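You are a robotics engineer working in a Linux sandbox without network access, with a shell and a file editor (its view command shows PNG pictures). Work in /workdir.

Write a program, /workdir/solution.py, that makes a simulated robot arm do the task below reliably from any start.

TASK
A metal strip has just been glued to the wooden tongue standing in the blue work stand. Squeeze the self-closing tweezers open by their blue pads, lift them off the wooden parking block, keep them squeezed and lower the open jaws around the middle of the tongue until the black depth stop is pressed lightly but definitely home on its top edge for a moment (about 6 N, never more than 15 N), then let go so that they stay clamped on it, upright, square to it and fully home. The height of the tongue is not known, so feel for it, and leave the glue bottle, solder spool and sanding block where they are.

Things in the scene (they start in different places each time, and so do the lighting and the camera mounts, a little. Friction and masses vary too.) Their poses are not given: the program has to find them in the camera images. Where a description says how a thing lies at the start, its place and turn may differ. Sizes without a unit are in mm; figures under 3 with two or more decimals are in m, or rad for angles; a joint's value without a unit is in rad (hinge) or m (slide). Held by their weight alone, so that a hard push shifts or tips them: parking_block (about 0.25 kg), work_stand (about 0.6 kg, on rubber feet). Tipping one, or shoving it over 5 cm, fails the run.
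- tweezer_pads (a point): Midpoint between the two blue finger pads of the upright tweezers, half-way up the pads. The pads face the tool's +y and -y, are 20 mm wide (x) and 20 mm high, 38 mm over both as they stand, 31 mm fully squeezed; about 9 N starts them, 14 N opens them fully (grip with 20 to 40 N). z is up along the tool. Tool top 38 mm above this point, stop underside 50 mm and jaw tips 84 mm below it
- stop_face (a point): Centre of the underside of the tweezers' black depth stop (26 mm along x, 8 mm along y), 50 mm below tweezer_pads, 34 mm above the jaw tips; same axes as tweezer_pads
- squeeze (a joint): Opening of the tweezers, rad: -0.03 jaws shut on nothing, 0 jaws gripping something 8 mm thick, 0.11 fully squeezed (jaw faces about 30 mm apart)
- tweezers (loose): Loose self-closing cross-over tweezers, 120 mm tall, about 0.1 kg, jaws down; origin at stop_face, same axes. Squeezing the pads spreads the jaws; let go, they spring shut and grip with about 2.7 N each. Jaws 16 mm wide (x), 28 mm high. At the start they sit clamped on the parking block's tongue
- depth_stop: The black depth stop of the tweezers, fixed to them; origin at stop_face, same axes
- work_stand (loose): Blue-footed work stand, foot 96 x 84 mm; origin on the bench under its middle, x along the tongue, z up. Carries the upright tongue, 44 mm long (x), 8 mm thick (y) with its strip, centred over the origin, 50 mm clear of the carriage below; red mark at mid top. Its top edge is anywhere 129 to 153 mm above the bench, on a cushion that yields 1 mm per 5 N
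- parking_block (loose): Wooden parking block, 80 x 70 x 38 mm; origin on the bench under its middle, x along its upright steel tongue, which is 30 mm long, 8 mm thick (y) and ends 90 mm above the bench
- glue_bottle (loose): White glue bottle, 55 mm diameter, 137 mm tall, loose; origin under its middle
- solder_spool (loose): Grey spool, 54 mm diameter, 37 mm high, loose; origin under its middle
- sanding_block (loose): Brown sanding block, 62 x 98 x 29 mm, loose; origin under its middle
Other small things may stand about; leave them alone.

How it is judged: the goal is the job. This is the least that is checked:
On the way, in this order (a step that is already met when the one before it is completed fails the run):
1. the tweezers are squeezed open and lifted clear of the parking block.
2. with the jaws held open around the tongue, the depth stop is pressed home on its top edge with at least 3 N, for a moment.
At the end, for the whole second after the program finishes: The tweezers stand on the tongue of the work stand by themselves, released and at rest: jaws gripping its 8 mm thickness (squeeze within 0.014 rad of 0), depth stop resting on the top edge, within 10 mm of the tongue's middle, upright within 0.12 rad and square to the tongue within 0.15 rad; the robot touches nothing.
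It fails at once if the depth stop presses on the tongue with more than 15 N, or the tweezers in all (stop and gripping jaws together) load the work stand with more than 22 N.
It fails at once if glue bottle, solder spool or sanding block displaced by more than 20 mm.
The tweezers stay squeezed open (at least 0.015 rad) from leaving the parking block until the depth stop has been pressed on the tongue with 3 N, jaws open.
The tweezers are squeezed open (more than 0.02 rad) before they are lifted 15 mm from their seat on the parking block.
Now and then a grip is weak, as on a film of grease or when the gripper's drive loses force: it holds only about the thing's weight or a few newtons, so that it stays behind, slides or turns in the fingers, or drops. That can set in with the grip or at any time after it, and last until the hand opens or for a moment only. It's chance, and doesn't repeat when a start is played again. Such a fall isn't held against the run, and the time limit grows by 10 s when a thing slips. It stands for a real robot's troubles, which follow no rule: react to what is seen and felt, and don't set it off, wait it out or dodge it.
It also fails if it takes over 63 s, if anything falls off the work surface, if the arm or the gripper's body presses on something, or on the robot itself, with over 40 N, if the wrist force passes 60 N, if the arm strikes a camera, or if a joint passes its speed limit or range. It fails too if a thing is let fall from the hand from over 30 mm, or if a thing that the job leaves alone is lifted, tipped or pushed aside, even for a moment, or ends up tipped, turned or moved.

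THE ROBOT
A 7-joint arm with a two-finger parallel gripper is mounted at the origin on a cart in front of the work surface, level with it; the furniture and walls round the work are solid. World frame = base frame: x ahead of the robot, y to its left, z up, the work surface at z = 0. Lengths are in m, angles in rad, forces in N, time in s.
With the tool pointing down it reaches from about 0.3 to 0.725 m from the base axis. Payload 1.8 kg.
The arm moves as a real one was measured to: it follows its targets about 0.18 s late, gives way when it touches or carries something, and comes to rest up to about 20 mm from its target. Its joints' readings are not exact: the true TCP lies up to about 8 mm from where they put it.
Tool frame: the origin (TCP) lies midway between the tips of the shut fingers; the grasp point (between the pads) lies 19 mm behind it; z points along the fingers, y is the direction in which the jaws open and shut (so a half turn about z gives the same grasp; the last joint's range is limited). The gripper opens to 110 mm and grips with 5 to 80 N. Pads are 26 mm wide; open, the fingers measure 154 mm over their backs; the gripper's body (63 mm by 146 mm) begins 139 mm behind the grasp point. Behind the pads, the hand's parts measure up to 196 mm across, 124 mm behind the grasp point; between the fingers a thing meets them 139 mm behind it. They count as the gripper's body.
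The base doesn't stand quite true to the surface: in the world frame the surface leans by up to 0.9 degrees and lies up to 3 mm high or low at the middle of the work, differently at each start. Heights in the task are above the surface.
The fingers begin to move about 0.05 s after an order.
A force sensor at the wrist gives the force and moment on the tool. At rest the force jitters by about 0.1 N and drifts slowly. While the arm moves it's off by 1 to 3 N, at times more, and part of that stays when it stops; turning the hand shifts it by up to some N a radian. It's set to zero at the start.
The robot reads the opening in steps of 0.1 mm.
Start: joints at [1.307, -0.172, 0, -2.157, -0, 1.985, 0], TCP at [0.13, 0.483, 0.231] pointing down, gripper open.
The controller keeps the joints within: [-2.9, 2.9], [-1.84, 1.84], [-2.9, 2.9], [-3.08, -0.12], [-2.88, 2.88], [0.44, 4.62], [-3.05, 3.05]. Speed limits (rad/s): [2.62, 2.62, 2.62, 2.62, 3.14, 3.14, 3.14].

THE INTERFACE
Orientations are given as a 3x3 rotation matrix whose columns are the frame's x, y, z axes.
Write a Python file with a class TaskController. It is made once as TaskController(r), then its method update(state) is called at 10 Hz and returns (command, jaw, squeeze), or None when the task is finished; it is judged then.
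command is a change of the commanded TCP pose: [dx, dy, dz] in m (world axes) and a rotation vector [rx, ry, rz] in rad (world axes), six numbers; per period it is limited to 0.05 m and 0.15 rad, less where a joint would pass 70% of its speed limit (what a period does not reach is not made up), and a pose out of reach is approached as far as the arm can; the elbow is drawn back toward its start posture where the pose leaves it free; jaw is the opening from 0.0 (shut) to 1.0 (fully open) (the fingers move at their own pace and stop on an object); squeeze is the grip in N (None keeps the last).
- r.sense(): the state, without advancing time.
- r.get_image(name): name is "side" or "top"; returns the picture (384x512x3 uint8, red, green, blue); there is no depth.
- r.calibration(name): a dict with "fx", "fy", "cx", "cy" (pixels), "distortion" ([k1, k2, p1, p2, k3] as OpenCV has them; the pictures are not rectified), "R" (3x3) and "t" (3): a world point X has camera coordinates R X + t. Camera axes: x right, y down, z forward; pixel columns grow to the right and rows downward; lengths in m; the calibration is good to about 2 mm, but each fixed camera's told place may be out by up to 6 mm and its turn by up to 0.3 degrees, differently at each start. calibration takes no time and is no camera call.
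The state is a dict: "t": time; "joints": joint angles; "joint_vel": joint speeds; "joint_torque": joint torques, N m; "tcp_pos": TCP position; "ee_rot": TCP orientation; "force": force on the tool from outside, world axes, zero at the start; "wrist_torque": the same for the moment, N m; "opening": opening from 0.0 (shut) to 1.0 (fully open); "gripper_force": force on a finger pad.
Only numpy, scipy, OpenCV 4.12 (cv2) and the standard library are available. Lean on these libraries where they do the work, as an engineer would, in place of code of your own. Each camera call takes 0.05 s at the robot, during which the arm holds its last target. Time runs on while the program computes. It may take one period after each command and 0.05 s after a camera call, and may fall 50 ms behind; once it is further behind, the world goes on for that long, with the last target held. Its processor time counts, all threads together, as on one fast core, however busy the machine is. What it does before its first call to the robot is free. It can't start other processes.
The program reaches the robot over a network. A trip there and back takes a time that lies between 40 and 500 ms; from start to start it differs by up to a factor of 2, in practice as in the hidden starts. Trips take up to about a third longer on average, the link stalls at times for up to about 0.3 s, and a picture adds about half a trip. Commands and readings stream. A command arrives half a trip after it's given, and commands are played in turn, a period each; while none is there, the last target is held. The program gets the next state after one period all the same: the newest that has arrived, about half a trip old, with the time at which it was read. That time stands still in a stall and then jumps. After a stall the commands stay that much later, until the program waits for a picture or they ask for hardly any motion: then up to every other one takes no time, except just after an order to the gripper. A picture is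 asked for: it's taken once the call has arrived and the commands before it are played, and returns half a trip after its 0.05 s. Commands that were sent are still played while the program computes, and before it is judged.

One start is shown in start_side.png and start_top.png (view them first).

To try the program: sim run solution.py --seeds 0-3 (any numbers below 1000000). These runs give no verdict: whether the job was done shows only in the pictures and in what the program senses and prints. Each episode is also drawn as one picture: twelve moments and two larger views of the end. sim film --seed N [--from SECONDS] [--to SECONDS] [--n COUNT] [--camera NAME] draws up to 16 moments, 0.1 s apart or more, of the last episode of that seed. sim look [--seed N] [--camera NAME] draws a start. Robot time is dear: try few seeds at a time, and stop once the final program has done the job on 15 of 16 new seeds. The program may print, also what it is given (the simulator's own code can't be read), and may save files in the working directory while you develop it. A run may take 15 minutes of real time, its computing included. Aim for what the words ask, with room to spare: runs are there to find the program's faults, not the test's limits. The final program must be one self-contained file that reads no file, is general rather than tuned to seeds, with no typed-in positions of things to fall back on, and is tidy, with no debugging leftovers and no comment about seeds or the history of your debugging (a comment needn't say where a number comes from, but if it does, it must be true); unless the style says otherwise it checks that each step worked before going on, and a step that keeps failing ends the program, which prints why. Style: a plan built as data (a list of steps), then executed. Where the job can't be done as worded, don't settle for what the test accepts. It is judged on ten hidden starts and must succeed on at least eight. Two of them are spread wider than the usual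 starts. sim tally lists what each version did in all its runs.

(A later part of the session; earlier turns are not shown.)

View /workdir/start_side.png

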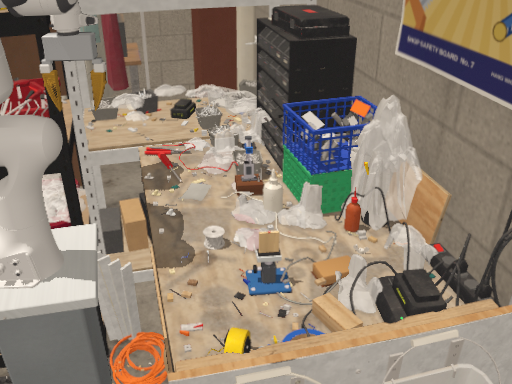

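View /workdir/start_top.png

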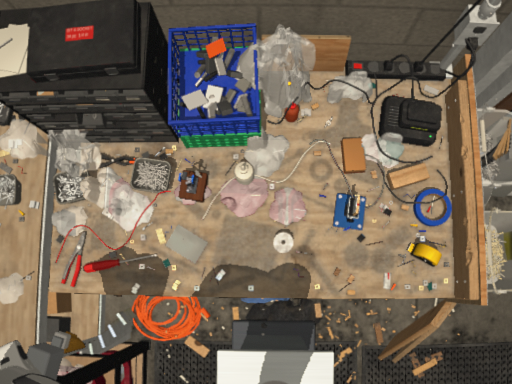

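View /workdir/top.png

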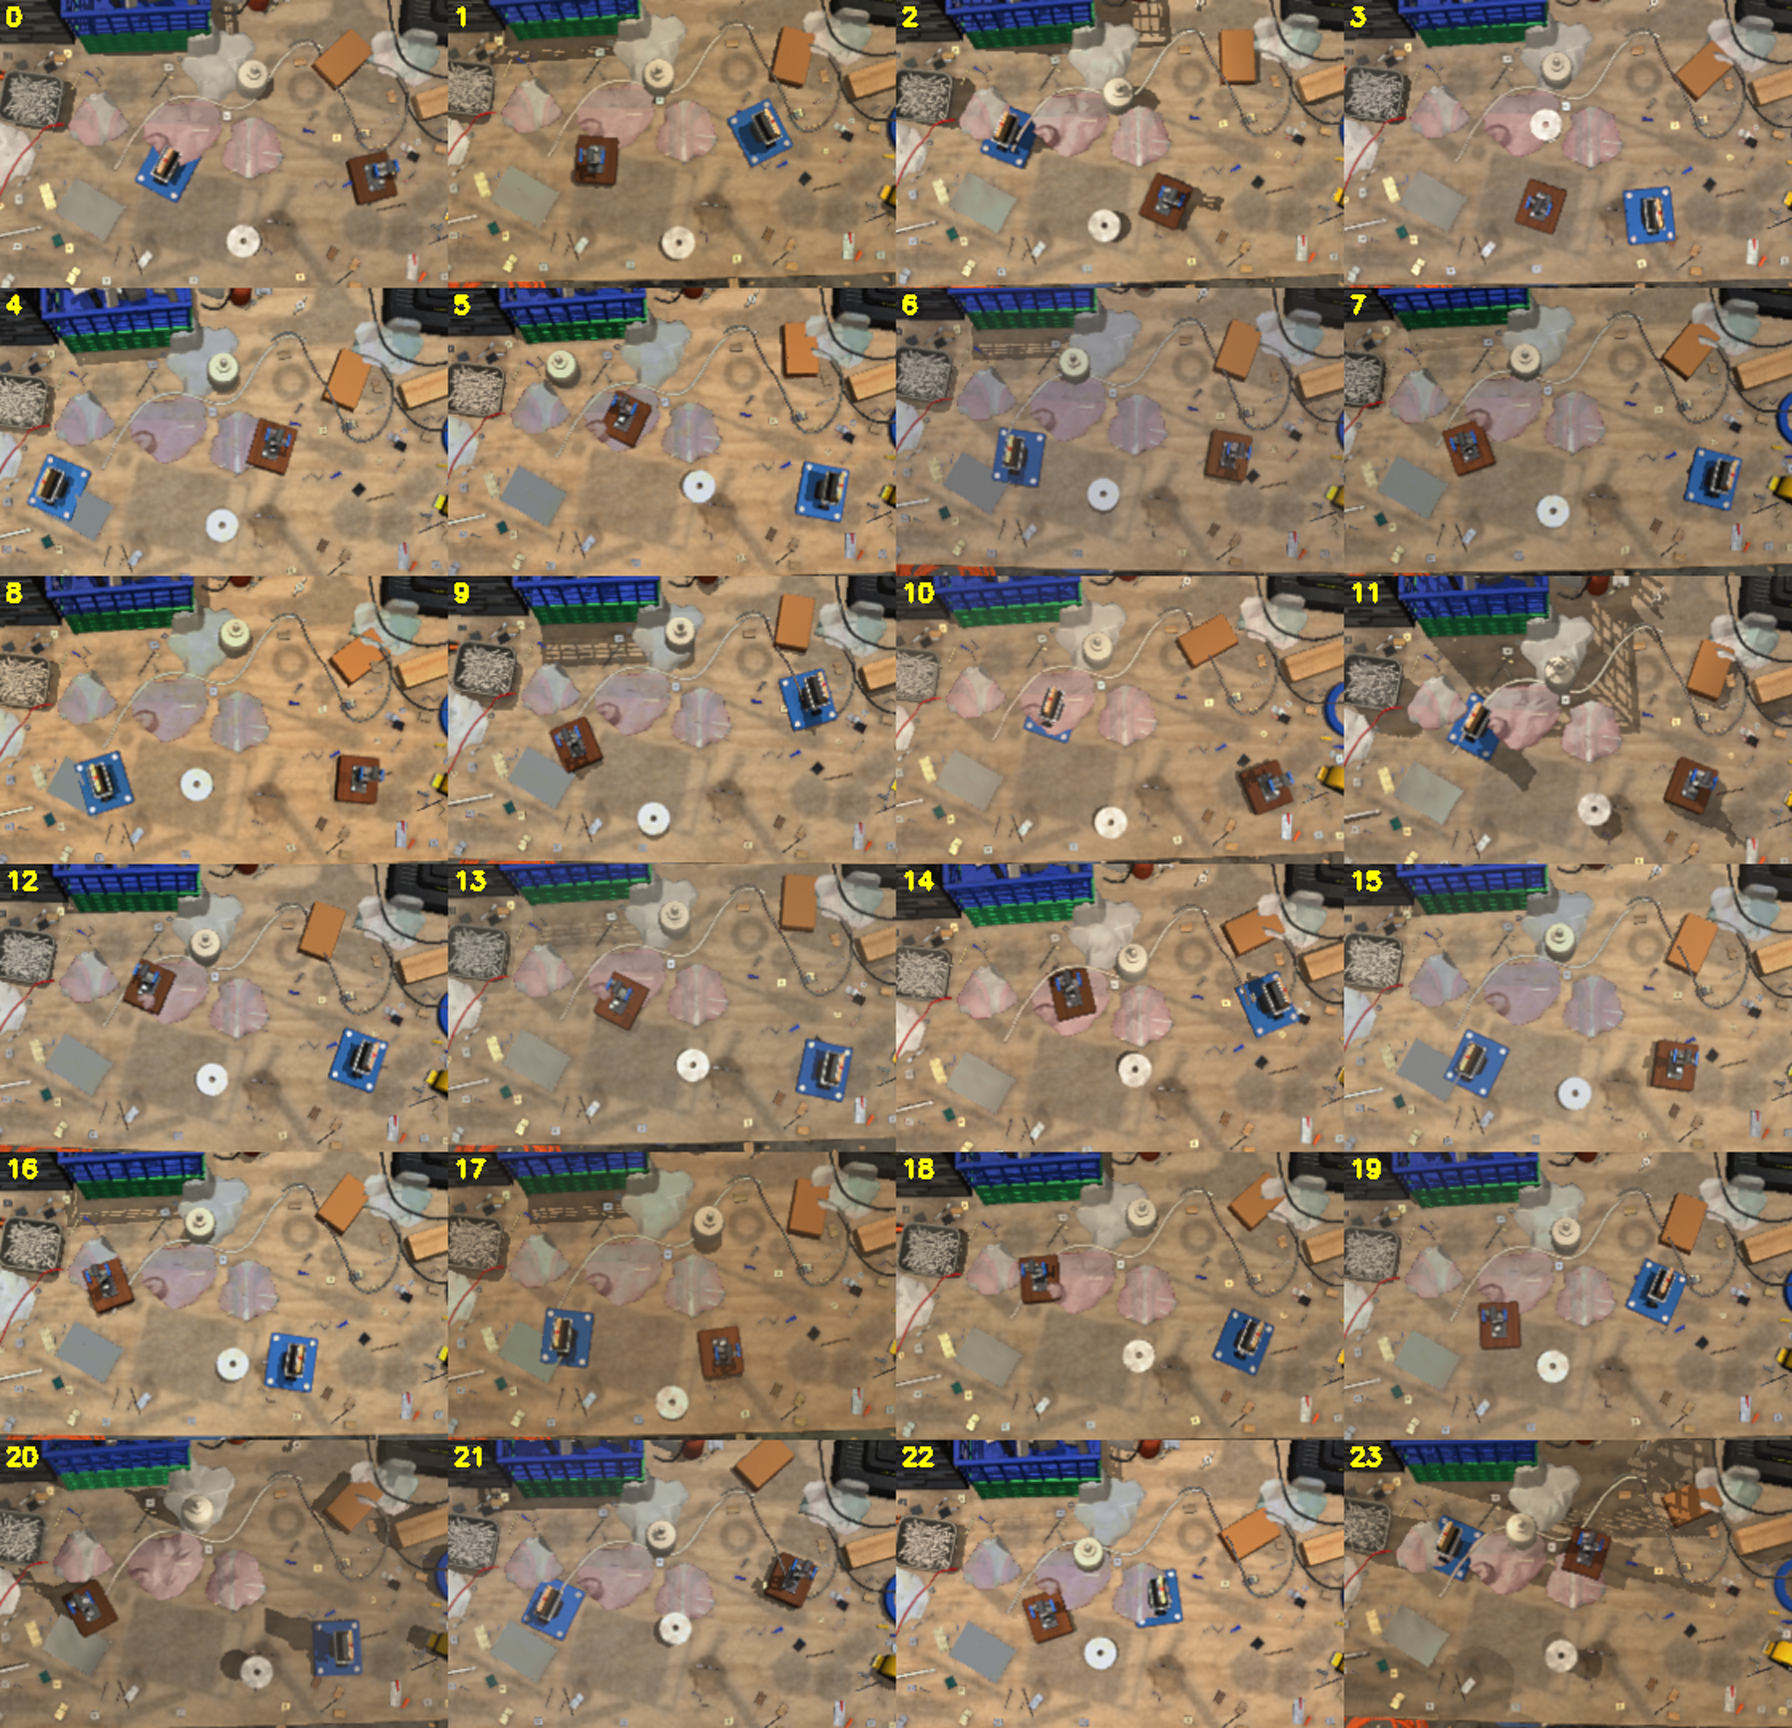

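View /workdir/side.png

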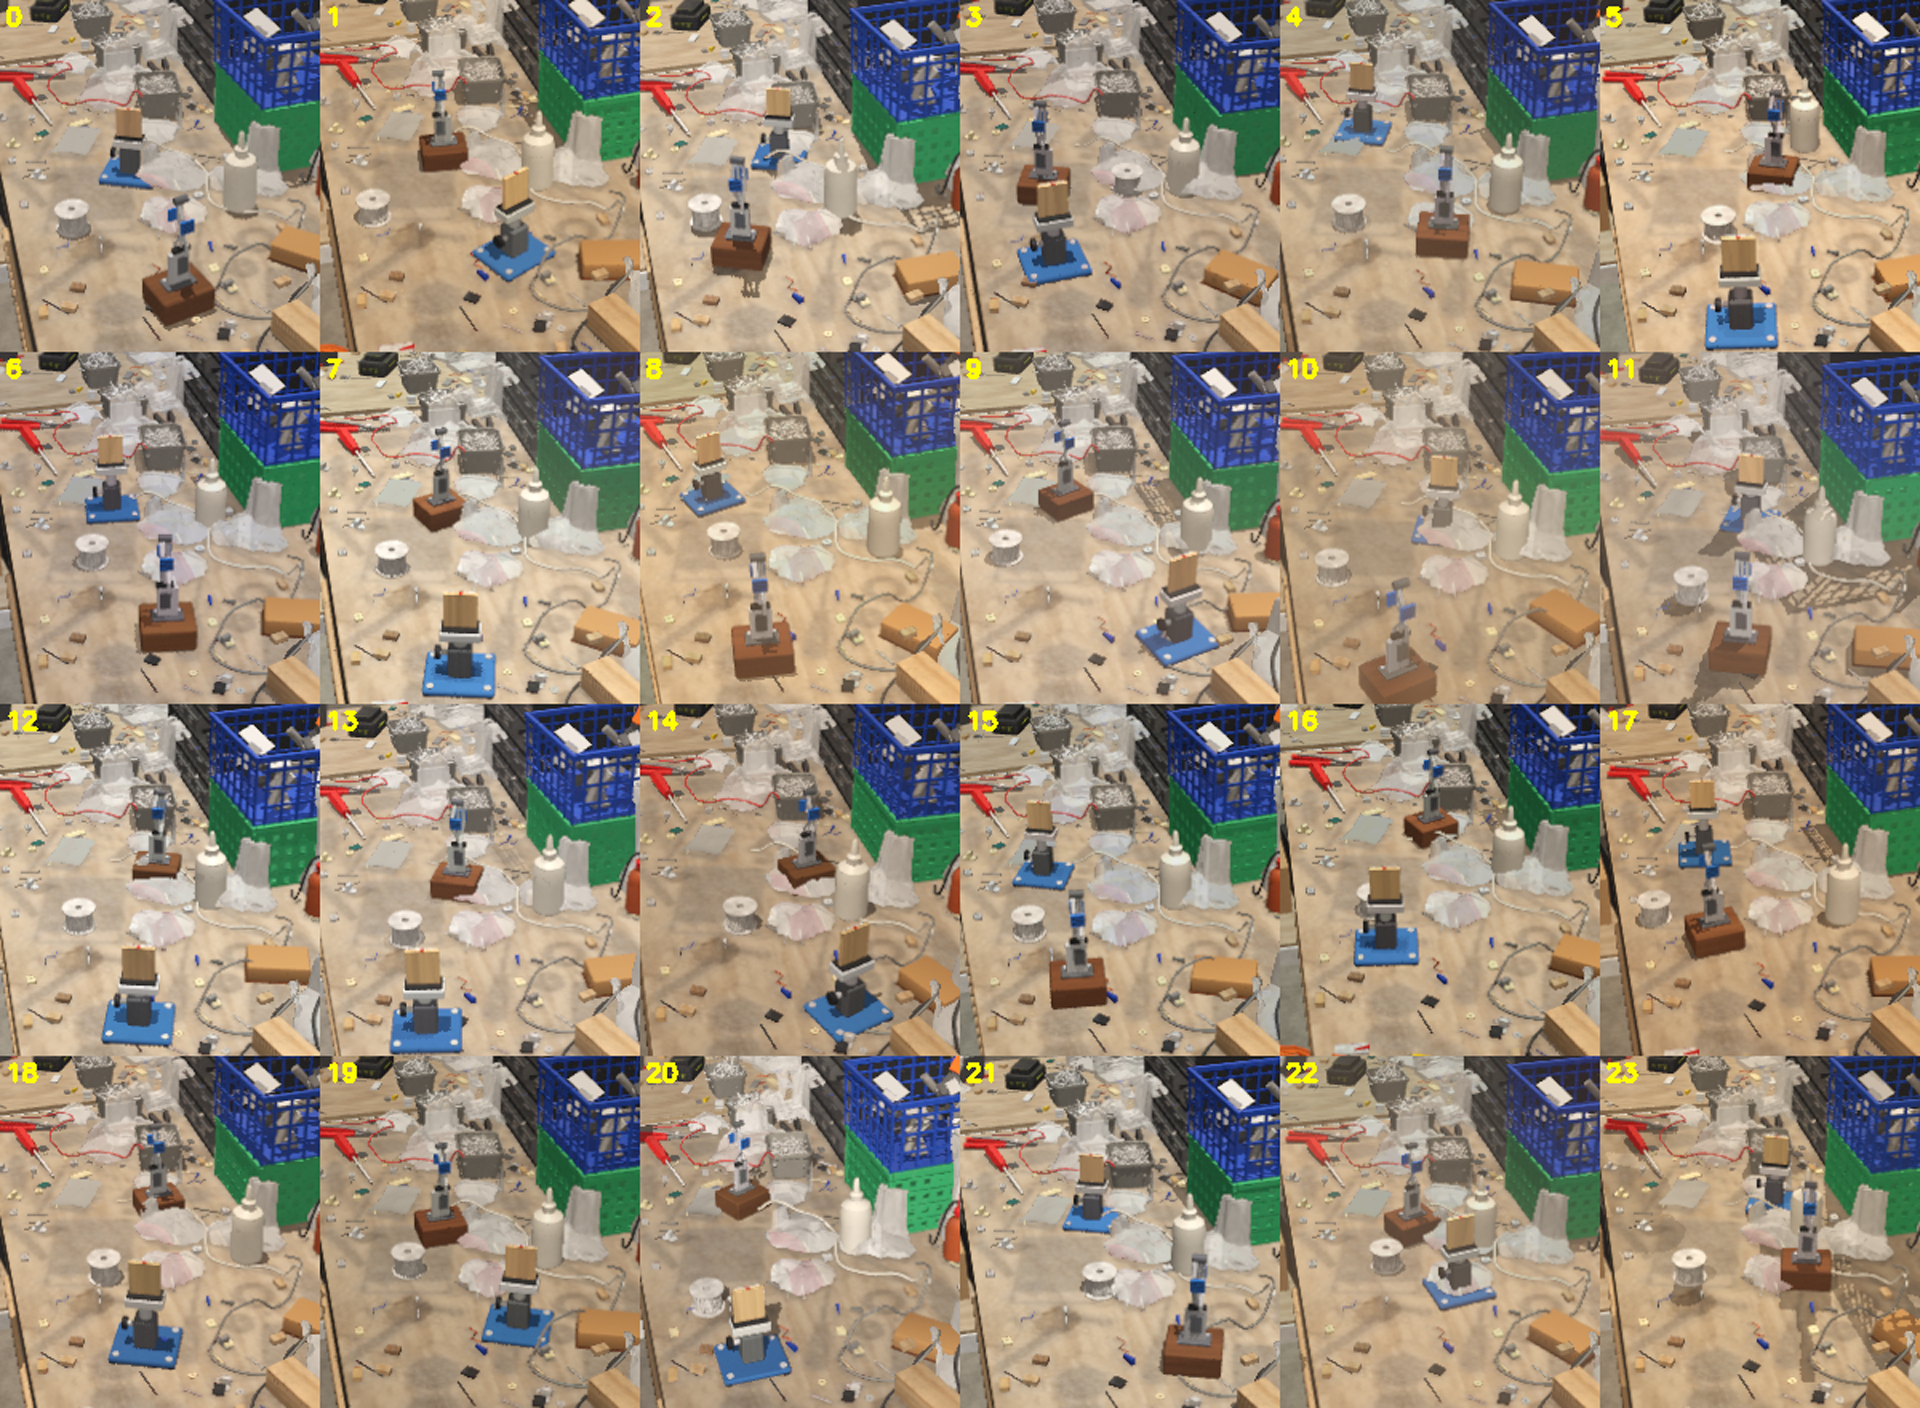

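```bash
cd /workdir; cat > dev.py <<'E'
import pickle,cv2,numpy as np
def load(s): return pickle.load(open(f'/workdir/data/s{s}.pkl','rb'))
def proj(c,X):
    X=np.atleast_2d(X); p=X@c['R'].T+c['t']; q=p[:,:2]/p[:,2:]; q=q*(1+c['distortion'][0]*(q**2).sum(1,keepdims=True))
    return q*[c['fx'],c['fy']]+[c['cx'],c['cy']]
def back(c,uv,z):
    K=np.array([[c['fx'],0,c['cx']],[0,c['fy'],c['cy']],[0,0,1]])
    q=cv2.undistortPoints(np.array(uv,float).reshape(1,1,2),K,c['distortion']).ravel()
    d=c['R'].T@np.r_[q,1]; o=-c['R'].T@c['t']; return o+d*(z-o[2])/d[2]
def crop(im,uv,w,h,k,interp=cv2.INTER_CUBIC):
    u,v=int(round(uv[0])),int(round(uv[1])); im=cv2.copyMakeBorder(im,100,100,100,100,0)
    return cv2.resize(im[v+100-h:v+100+h,u+100-w:u+100+w,::-1],None,fx=k,fy=k,interpolation=interp)
# rough montage positions (stand, block) in top.png
M={0:((166,170),(373,176)),1:((762,131),(596,160)),2:((1010,138),(1166,201)),3:((1648,215),(1540,206)),4:((58,487),(273,446)),5:((822,490),(628,418)),6:((1018,457),(1228,456)),7:((1712,479),(1469,448)),8:((104,782),(358,779)),9:((808,700),(577,745)),10:((1053,713),(1266,786)),11:((1478,728),(1692,785)),12:((359,1060),(150,986)),13:((824,1069),(621,1000)),14:((1266,1003),(1072,993)),15:((1476,1064),(1674,1064)),16:((292,1362),(107,1286)),17:((568,1338),(721,1353)),18:((1243,1341),(1040,1279)),19:((1656,1290),(1499,1325)),20:((337,1648),(89,1607)),21:((553,1609),(790,1579)),22:((1158,1598),(1048,1616)),23:((1458,1548),(1586,1551))}
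def rough(s):
    c=load(s)['top'][0]
    return [back(c,((u%448)/1.6+130,(v%288)/1.6+110),z) for (u,v),z in zip(M[s],(.01,.03))]
E
python3 - <<'E'
from dev import *
for n in('side','top'):
    c=load(0)[n][0];print(-c['R'].T@c['t'])
for s in range(24): print(s,np.round(rough(s),3).tolist())
for j,name in enumerate(('stand','tw')):
  rows=[]
  for seeds in ([(5,7,12,13,14,9),(0,2,6,8,15,21)][j],):
    a=[];b=[]
    for s in seeds:
        d=load(s);p=rough(s)[j];p[2]=.08
        a.append(crop(d['side'][1],proj(d['side'][0],p)[0],20,45,8,0)); b.append(crop(d['top'][1],proj(d['top'][0],p)[0],20,25,8,0))
    cv2.imwrite(name+'.png',np.vstack([np.hstack(a),np.hstack(b)]))
E
```

View /workdir/stand.png

View /workdir/tw.png

```text
[ 0.24930709 -1.09237656  0.7530734 ]
[0.37262806 0.03703839 1.4272855 ]
0 [[0.512, 0.119, 0.01], [0.5, -0.237, 0.03]]
1 [[0.541, -0.155, 0.01], [0.494, 0.131, 0.03]]
2 [[0.557, 0.201, 0.01], [0.436, -0.069, 0.03]]
3 [[0.409, -0.131, 0.01], [0.427, 0.056, 0.03]]
4 [[0.474, 0.285, 0.01], [0.532, -0.086, 0.03]]
5 [[0.439, -0.258, 0.01], [0.571, 0.079, 0.03]]
6 [[0.487, 0.175, 0.01], [0.495, -0.192, 0.03]]
7 [[0.447, -0.266, 0.01], [0.505, 0.15, 0.03]]
8 [[0.447, 0.206, 0.01], [0.439, -0.233, 0.03]]
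9 [[0.588, -0.218, 0.01], [0.502, 0.187, 0.03]]
10 [[0.555, 0.102, 0.01], [0.414, -0.266, 0.03]]
11 [[0.543, 0.164, 0.01], [0.447, -0.202, 0.03]]
12 [[0.46, -0.241, 0.01], [0.58, 0.13, 0.03]]
13 [[0.419, -0.245, 0.01], [0.544, 0.102, 0.03]]
14 [[0.563, -0.242, 0.01], [0.584, 0.094, 0.03]]
15 [[0.448, 0.174, 0.01], [0.444, -0.162, 0.03]]
16 [[0.418, -0.112, 0.01], [0.55, 0.211, 0.03]]
17 [[0.456, 0.19, 0.01], [0.424, -0.07, 0.03]]
18 [[0.465, -0.193, 0.01], [0.575, 0.161, 0.03]]
19 [[0.559, -0.149, 0.01], [0.5, 0.127, 0.03]]
20 [[0.423, -0.214, 0.01], [0.501, 0.217, 0.03]]
21 [[0.52, 0.206, 0.01], [0.581, -0.21, 0.03]]
22 [[0.538, -0.061, 0.01], [0.502, 0.131, 0.03]]
23 [[0.598, 0.176, 0.01], [0.595, -0.05, 0.03]]
```

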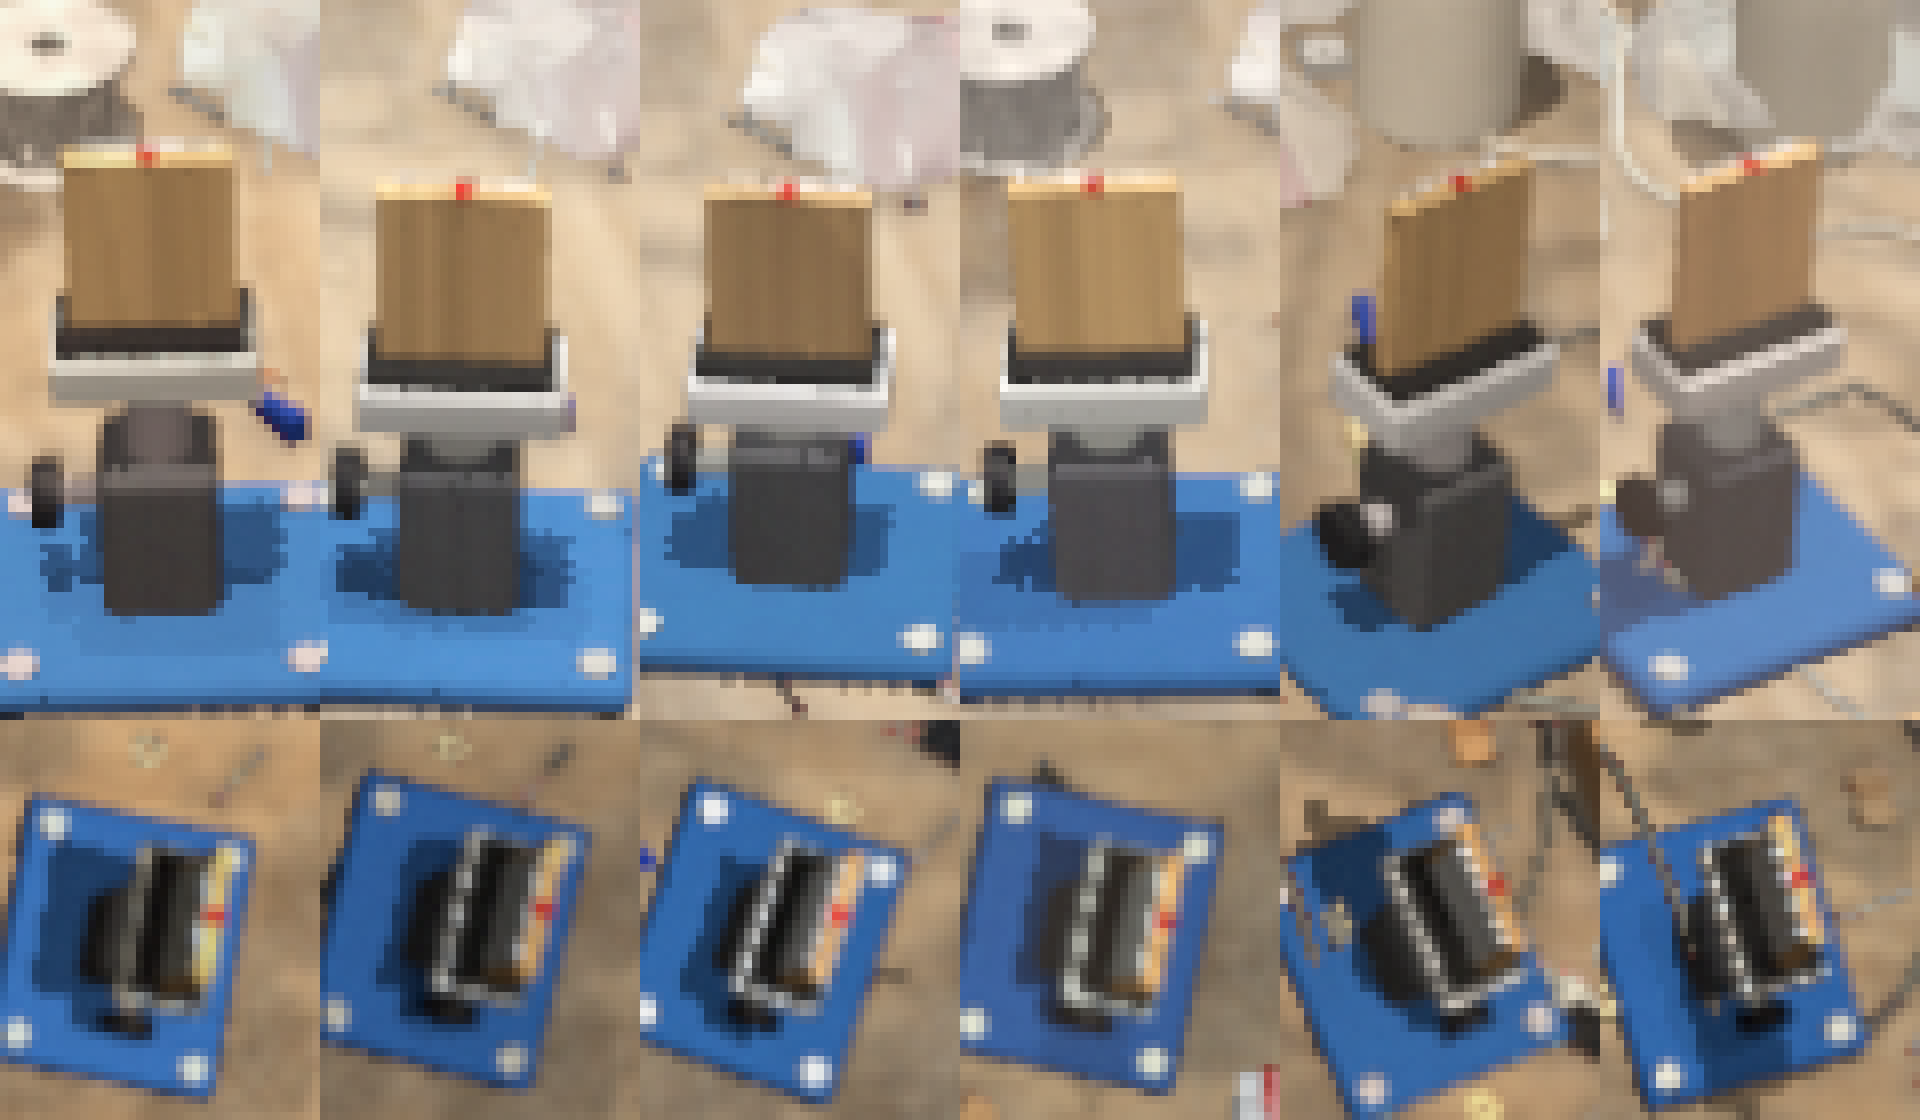

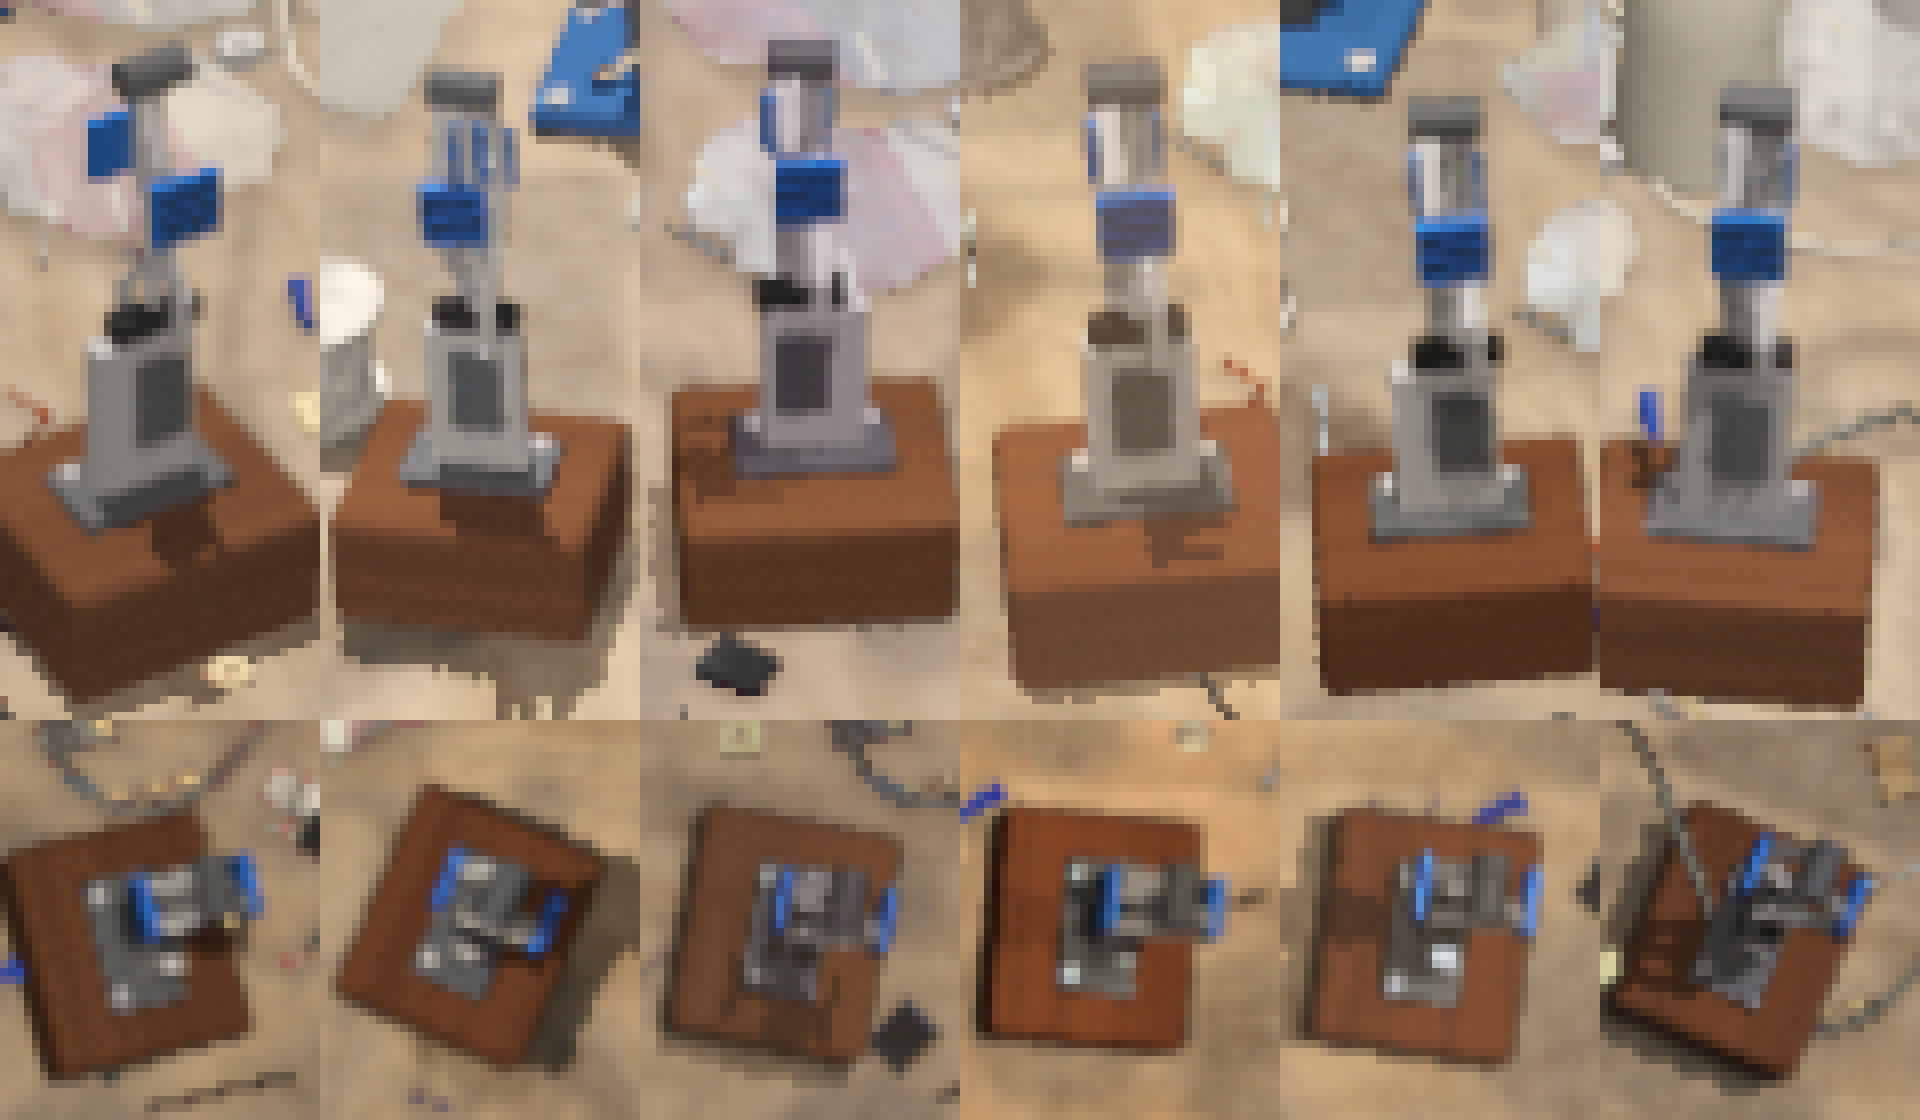

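```bash
cd /workdir; cat > vis.py <<'E'
import cv2
import numpy as np
from scipy.spatial.transform import Rotation
cv2.setNumThreads(1)
MM = 1e-3
BLUE, PAD_BLUE, BROWN, TAN = (60, 120, 190), (35, 90, 190), (120, 68, 42), (215, 175, 115)
STEEL, GREY, DARK, BLACK, RED = (185, 182, 180), (105, 102, 100), (62, 60, 58), (28, 27, 26), (215, 45, 40)

def rot(axis, angle):
    return Rotation.from_rotvec(np.asarray(axis, float) * angle).as_matrix()
X,Y,Z=np.eye(3)

def box(length, width, z0, z1, colour, x=0.0, y=0.0):
    return (x - length / 2, y - width / 2, z0, x + length / 2, y + width / 2, z1, *colour)

G=dict(foot0=2,foot1=10,sx=38,sy=32,sd=9,col=30,col1=58,trayl=52,trayw=28,tray0=64,tray1=53,cushl=48,cushw=24,
       platel=44,platew=22,plate1=42,jawy=5.5,jawt=3,stop1=8,padt=3,capl=20,capw=9,cap0=80,arml=12,army=13,mark=4,stem=12)
def stand_model(h,g=G):
    return [[box(96,84,g['foot0']-h,g['foot1']-h,BLUE)],
        [box(g['sd'],g['sd'],g['foot1']-h,g['foot1']+1-h,STEEL,i*g['sx'],j*g['sy']) for i in(-1,1) for j in(-1,1)],
        [box(g['col'],g['col'],g['foot1']-h,g['col1']-h,DARK)],
        [box(15,15,g['col1']-h,-g['tray0'],GREY)],
        [box(g['trayl'],g['trayw'],-g['tray0'],-g['tray1'],STEEL)],
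        [box(g['cushl'],g['cushw'],-g['tray1'],-50,BLACK)],
        [box(44,7,-50,0,TAN,y=-.5),box(44,1,-50,0,GREY,y=3.5)],
        [box(g['mark'],8,0,.3,RED)]]
def parked_model(g=G):
    return [[box(80,70,-90,-52,BROWN)],[box(g['platel'],g['platew'],-52,g['plate1']-90,GREY)],
        [box(30,8,g['plate1']-90,0,STEEL)]+[box(16,g['jawt'],-34,-6,DARK,y=j*g['jawy']) for j in(-1,1)],
        [box(26,8,0,g['stop1'],BLACK)],
        [box(g['stem'],8,g['stop1'],40,STEEL)],
        [box(20,g['padt'],40,60,PAD_BLUE,y=j*(19-g['padt']/2)) for j in(-1,1)]+[box(g['arml'],2*g['army'],40,58,STEEL)],
        [box(g['arml'],12,58,g['cap0'],STEEL)],
        [box(g['capl'],g['capw'],g['cap0'],88,GREY)]]

CORNERS = np.array([[i, j, k] for i in (0, 1) for j in (0, 1) for k in (0, 1)])
FACES = np.array([[[0, 1, 3, 2], [4, 5, 7, 6]], [[0, 1, 5, 4], [2, 3, 7, 6]], [[0, 2, 6, 4], [1, 3, 7, 5]]])
SHADE = (0.7, 0.7, 1.0)
FINE = 4

class View:
    def __init__(self, cal, image):
        self.R, self.t = np.asarray(cal["R"]), np.asarray(cal["t"])
        self.K = np.array([[cal["fx"], 0, cal["cx"]], [0, cal["fy"], cal["cy"]], [0, 0, 1]])
        self.dist = np.asarray(cal["distortion"], float)
        self.eye = -self.R.T @ self.t
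        self.image = cv2.GaussianBlur(image.astype(np.float32), (0, 0), 0.5)

    def project(self, points):
        cam = np.reshape(points, (-1, 3)) @ self.R.T + self.t
        return cv2.projectPoints(cam, np.zeros(3), np.zeros(3), self.K, self.dist)[0][:, 0]

    def on_plane(self, pixel, height):
        ray = self.R.T @ np.append(cv2.undistortPoints(np.array([[pixel]], float), self.K, self.dist), 1)
        return self.eye + ray * (height - self.eye[2]) / ray[2]

    def faces(self, pos, R, layers):
        """Visible faces, back to front: outlines in pixels, face numbers, nominal colours"""
        boxes = np.array([b for layer in layers for b in layer], float)
        level = np.repeat(np.arange(len(layers)), [len(layer) for layer in layers])
        low, high = boxes[:, :3] * MM, boxes[:, 3:6] * MM
        eye = R.T @ (self.eye - pos)
        order = np.lexsort((-np.linalg.norm((low + high) / 2 - eye, axis=1), level))
        pixels = self.project((low[:, None] + CORNERS * (high - low)[:, None]) @ R.T + pos).reshape(-1, 8, 2)
        outlines, numbers = [], []
        for b in order:
            for axis in range(3):
                if not low[b, axis] <= eye[axis] <= high[b, axis]:
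                    outlines.append(pixels[b, FACES[axis, int(eye[axis] > high[b, axis])]])
                    numbers.append(1 + 3 * b + axis)
        colours = (boxes[:, None, 6:] * np.array(SHADE)[:, None]).reshape(-1, 3)
        return np.array(outlines), numbers, np.vstack([np.zeros(3), colours]).astype(np.float32)

    def window(self, outlines, margin):
        size = self.image.shape[1::-1]
        low = np.clip(np.floor(outlines.min((0, 1))) - margin, 0, np.subtract(size,2)).astype(int)
        high = np.clip(np.ceil(outlines.max((0, 1))) + margin, low+2, size).astype(int)
        return low, high

    def cut(self, window):
        (u0, v0), (u1, v1) = window
        return self.image[v0:v1, u0:u1]

def label_map(outlines, numbers, window):
    low, high = window
    labels = np.zeros((high - low)[::-1] * FINE, np.uint8)
    for outline, number in zip(np.rint(((outlines - low + 0.5) * FINE - 0.5) * 16).astype(np.int32), numbers):
        cv2.fillConvexPoly(labels, outline, number, cv2.LINE_8, 4)
    return labels

def paint(labels, colours):
    """RGB + cover"""
    table = np.zeros((256, 1, 4), np.float32)
    table[1:len(colours), 0, :3], table[1:, 0, 3] = colours[1:], 1
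    fine = np.take(table[:,0], labels, axis=0)
    return cv2.GaussianBlur(cv2.resize(fine, None, fx=1 / FINE, fy=1 / FINE, interpolation=cv2.INTER_AREA), (0, 0), 0.65)

def match(view, pos, R, layers, reach):
    outlines, numbers, colours = view.faces(pos, R, layers)
    window, wide = view.window(outlines, 1), view.window(outlines, 1 + reach)
    drawn = paint(label_map(outlines, numbers, window), colours)
    area = view.cut(wide)
    cover = drawn[..., 3:]
    template = drawn[..., :3] + (1 - cover) * np.median(area[::3,::3], axis=(0, 1))
    mask = cv2.dilate((cover > 0.5).astype(np.float32), np.ones((3, 3)))
    scores = np.nan_to_num(cv2.matchTemplate(area, template.astype(np.float32), cv2.TM_CCOEFF_NORMED, mask=mask),nan=-1,posinf=-1,neginf=-1)
    _, score, _, at = cv2.minMaxLoc(scores)
    return score, view.project(pos)[0] + at + wide[0] - window[0]

def appearance(picture, labels, nominal):
    h, w = picture.shape[:2]
    cell = (np.arange(h * FINE) // FINE)[:, None] * w + np.arange(w * FINE) // FINE
    n=len(nominal)
    share = np.bincount((cell * n + labels).ravel(), minlength=h * w * n).reshape(h, w, n).astype(np.float32) / FINE**2
    share = cv2.GaussianBlur(share, (0, 0), 0.65)
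    outside = (share[..., 0] > 0.97).astype(np.float32)
    back = cv2.GaussianBlur(picture * outside[..., None], (0, 0), 1.2) + 1e-4*np.median(picture[::3,::3],axis=(0,1))
    back /= cv2.GaussianBlur(outside, (0, 0), 1.2)[..., None] + 1e-4
    A = share[..., 1:].reshape(h * w, -1)
    b = (picture - share[..., :1] * back).reshape(-1, 3)
    weight = np.ones((h * w, 1), np.float32)
    for _ in range(2):
        colours = np.linalg.solve(A.T @ (weight * A) + 0.3 * np.eye(n - 1), A.T @ (weight * b) + 0.3 * nominal[1:])
        weight = 1 / (1 + ((A @ colours - b)**2).sum(1, keepdims=True) / 30**2).astype(np.float32)
    return np.vstack([np.zeros(3), colours]), back

def refine(view, build, start, steps, rounds=6, full=False):
    x, steps = np.array(start, float), np.array(steps, float)
    window = view.window(view.faces(*build(x))[0], 5)
    picture = view.cut(window)
    for _ in range(rounds):
        outlines, numbers, nominal = view.faces(*build(x))
        labels=label_map(outlines, numbers, window)
        colours, back = appearance(picture, labels, nominal)
        def draw(p):
            drawn = paint(label_map(*view.faces(*build(p))[:2], window), colours)
            return drawn[..., :3] + (1 - drawn[..., 3:]) * back
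        model=draw(x)
        error = picture - model
        J = np.stack([(draw(x + d) - draw(x - d)).ravel() / 2 for d in np.diag(steps)], 1)
        weight = np.repeat(1 / (1 + (error**2).sum(2) / 30**2), 3)
        H=J.T @ (weight[:, None] * J); gr=J.T @ (weight * error.ravel())
        change = np.linalg.solve(H + 100 * np.eye(len(x)), gr)
        x += np.clip(1.4*change, -3, 3) * steps
        if np.abs(change).max() < 0.08: break
    return (x,picture,model,H,gr) if full else x

def peaks(view, score, blur, height, count):
    score = cv2.GaussianBlur(score, (0, 0), blur)
    v, u = np.nonzero((score == cv2.dilate(score, np.ones((21, 21)))) & (score > 0))
    found = [view.on_plane((u[i], v[i]), height) for i in np.argsort(-score[v, u])]
    return [p for p in found if p[0] > 0.3 and np.hypot(p[0], p[1]) < 0.75 and abs(p[1])<0.42][:count]
E
cat > t1.py <<'E'
from dev import *
from vis import *
import time
res={}
for j,name in enumerate(('stand','tw')):
  tiles=[]
  for s in range(24):
    d=load(s);top,side=View(*d['top']),View(*d['side'])
    t0=time.process_time()
    p=rough(s)[j];p[2]=(.141,.09)[j]
    L=stand_model(141) if j==0 else parked_model()
    sc,px,yaw=max(((*match(top,p,rot(Z,a),L,8),a) for a in np.arange(-1.5,1.6,.15)),key=lambda m:m[0])
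    p=top.on_plane(px,p[2]); t1=time.process_time()
    if j==0:
        s2,px2,h=max(((*match(side,p*[1,1,0]+Z*h*MM,rot(Z,yaw),stand_model(h),10),h) for h in range(129,154,4)),key=lambda m:m[0])
        b=lambda x:(np.r_[x[:2],x[3]],rot(Z,x[2]),stand_model(x[3]/MM))
        B=refine(side,b,[*side.on_plane(px2,h*MM)[:2],yaw,h*MM],[.001,.002,.03,.001],full=True)
        h=B[0][3]
        A=refine(top,lambda x:b(np.r_[x,h]),[*top.on_plane(px,h)[:2],yaw],[.001,.001,.03],full=True)
    else:
        h=.09
        s2,px2=match(side,p,rot(Z,yaw),L,10)
        b=lambda x:(np.r_[x[:2],.09],rot(Z,x[2]),L)
        B=refine(side,b,[*side.on_plane(px2,h)[:2],yaw],[.001,.002,.03],full=True)
        A=refine(top,b,[*p[:2],yaw],[.001,.001,.03],full=True)
    res[j,s]=(A[0],B[0],h)
    print(name,s,'%.2f %.2f'%(sc,s2),A[0].round(3),'side-top',((B[0][:3]-A[0])*1000).round(1),round(h,4),'%.2f %.2f'%(t1-t0,time.process_time()-t1))
    T=np.zeros((150,130,3),np.uint8)
    for k,(im,y) in enumerate(((B[1],0),(B[2],0),(A[1],95),(A[2],95))):
        im=im[:95 if y==0 else 55,:65];T[y:y+im.shape[0],65*(k%2):65*(k%2)+im.shape[1]]=im.clip(0,255)[...,::-1]
    tiles.append(T)
  cv2.imwrite(name+'.png',cv2.resize(np.vstack([np.hstack(tiles[i:i+4]) for i in (0,4,8)]),None,fx=3.6,fy=3.6,interpolation=cv2.INTER_CUBIC))
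pickle.dump(res,open('res.pkl','wb'))
E
OMP_NUM_THREADS=1 python3 t1.py
```

View /workdir/stand.png

View /workdir/tw.png

```text
Traceback (most recent call last):
  File "/workdir/t1.py", line 12, in <module>
    sc,px,yaw=max(((*match(top,p,rot(Z,a),L,8),a) for a in np.arange(-1.5,1.6,.15)),key=lambda m:m[0])
              ~~~^^^^^^^^^^^^^^^^^^^^^^^^^^^^^^^^^^^^^^^^^^^^^^^^^^^^^^^^^^^^^^^^^^^^^^^^^^^^^^^^^^^^^
  File "/workdir/t1.py", line 12, in <genexpr>
    sc,px,yaw=max(((*match(top,p,rot(Z,a),L,8),a) for a in np.arange(-1.5,1.6,.15)),key=lambda m:m[0])
                     ~~~~~^^^^^^^^^^^^^^^^^^^^
  File "/workdir/vis.py", line 101, in match
    drawn = paint(label_map(outlines, numbers, window), colours)
                  ~~~~~~~~~^^^^^^^^^^^^^^^^^^^^^^^^^^^
  File "/workdir/vis.py", line 88, in label_map
    cv2.fillConvexPoly(labels, outline, number, cv2.LINE_8, 4)
    ~~~~~~~~~~~~~~~~~~^^^^^^^^^^^^^^^^^^^^^^^^^^^^^^^^^^^^^^^^
cv2.error: OpenCV(4.12.0) :-1: error: (-5:Bad argument) in function 'fillConvexPoly'
> Overload resolution failed:
>  - Scalar value for argument 'color' is not numeric
>  - Scalar value for argument 'color' is not numeric
```

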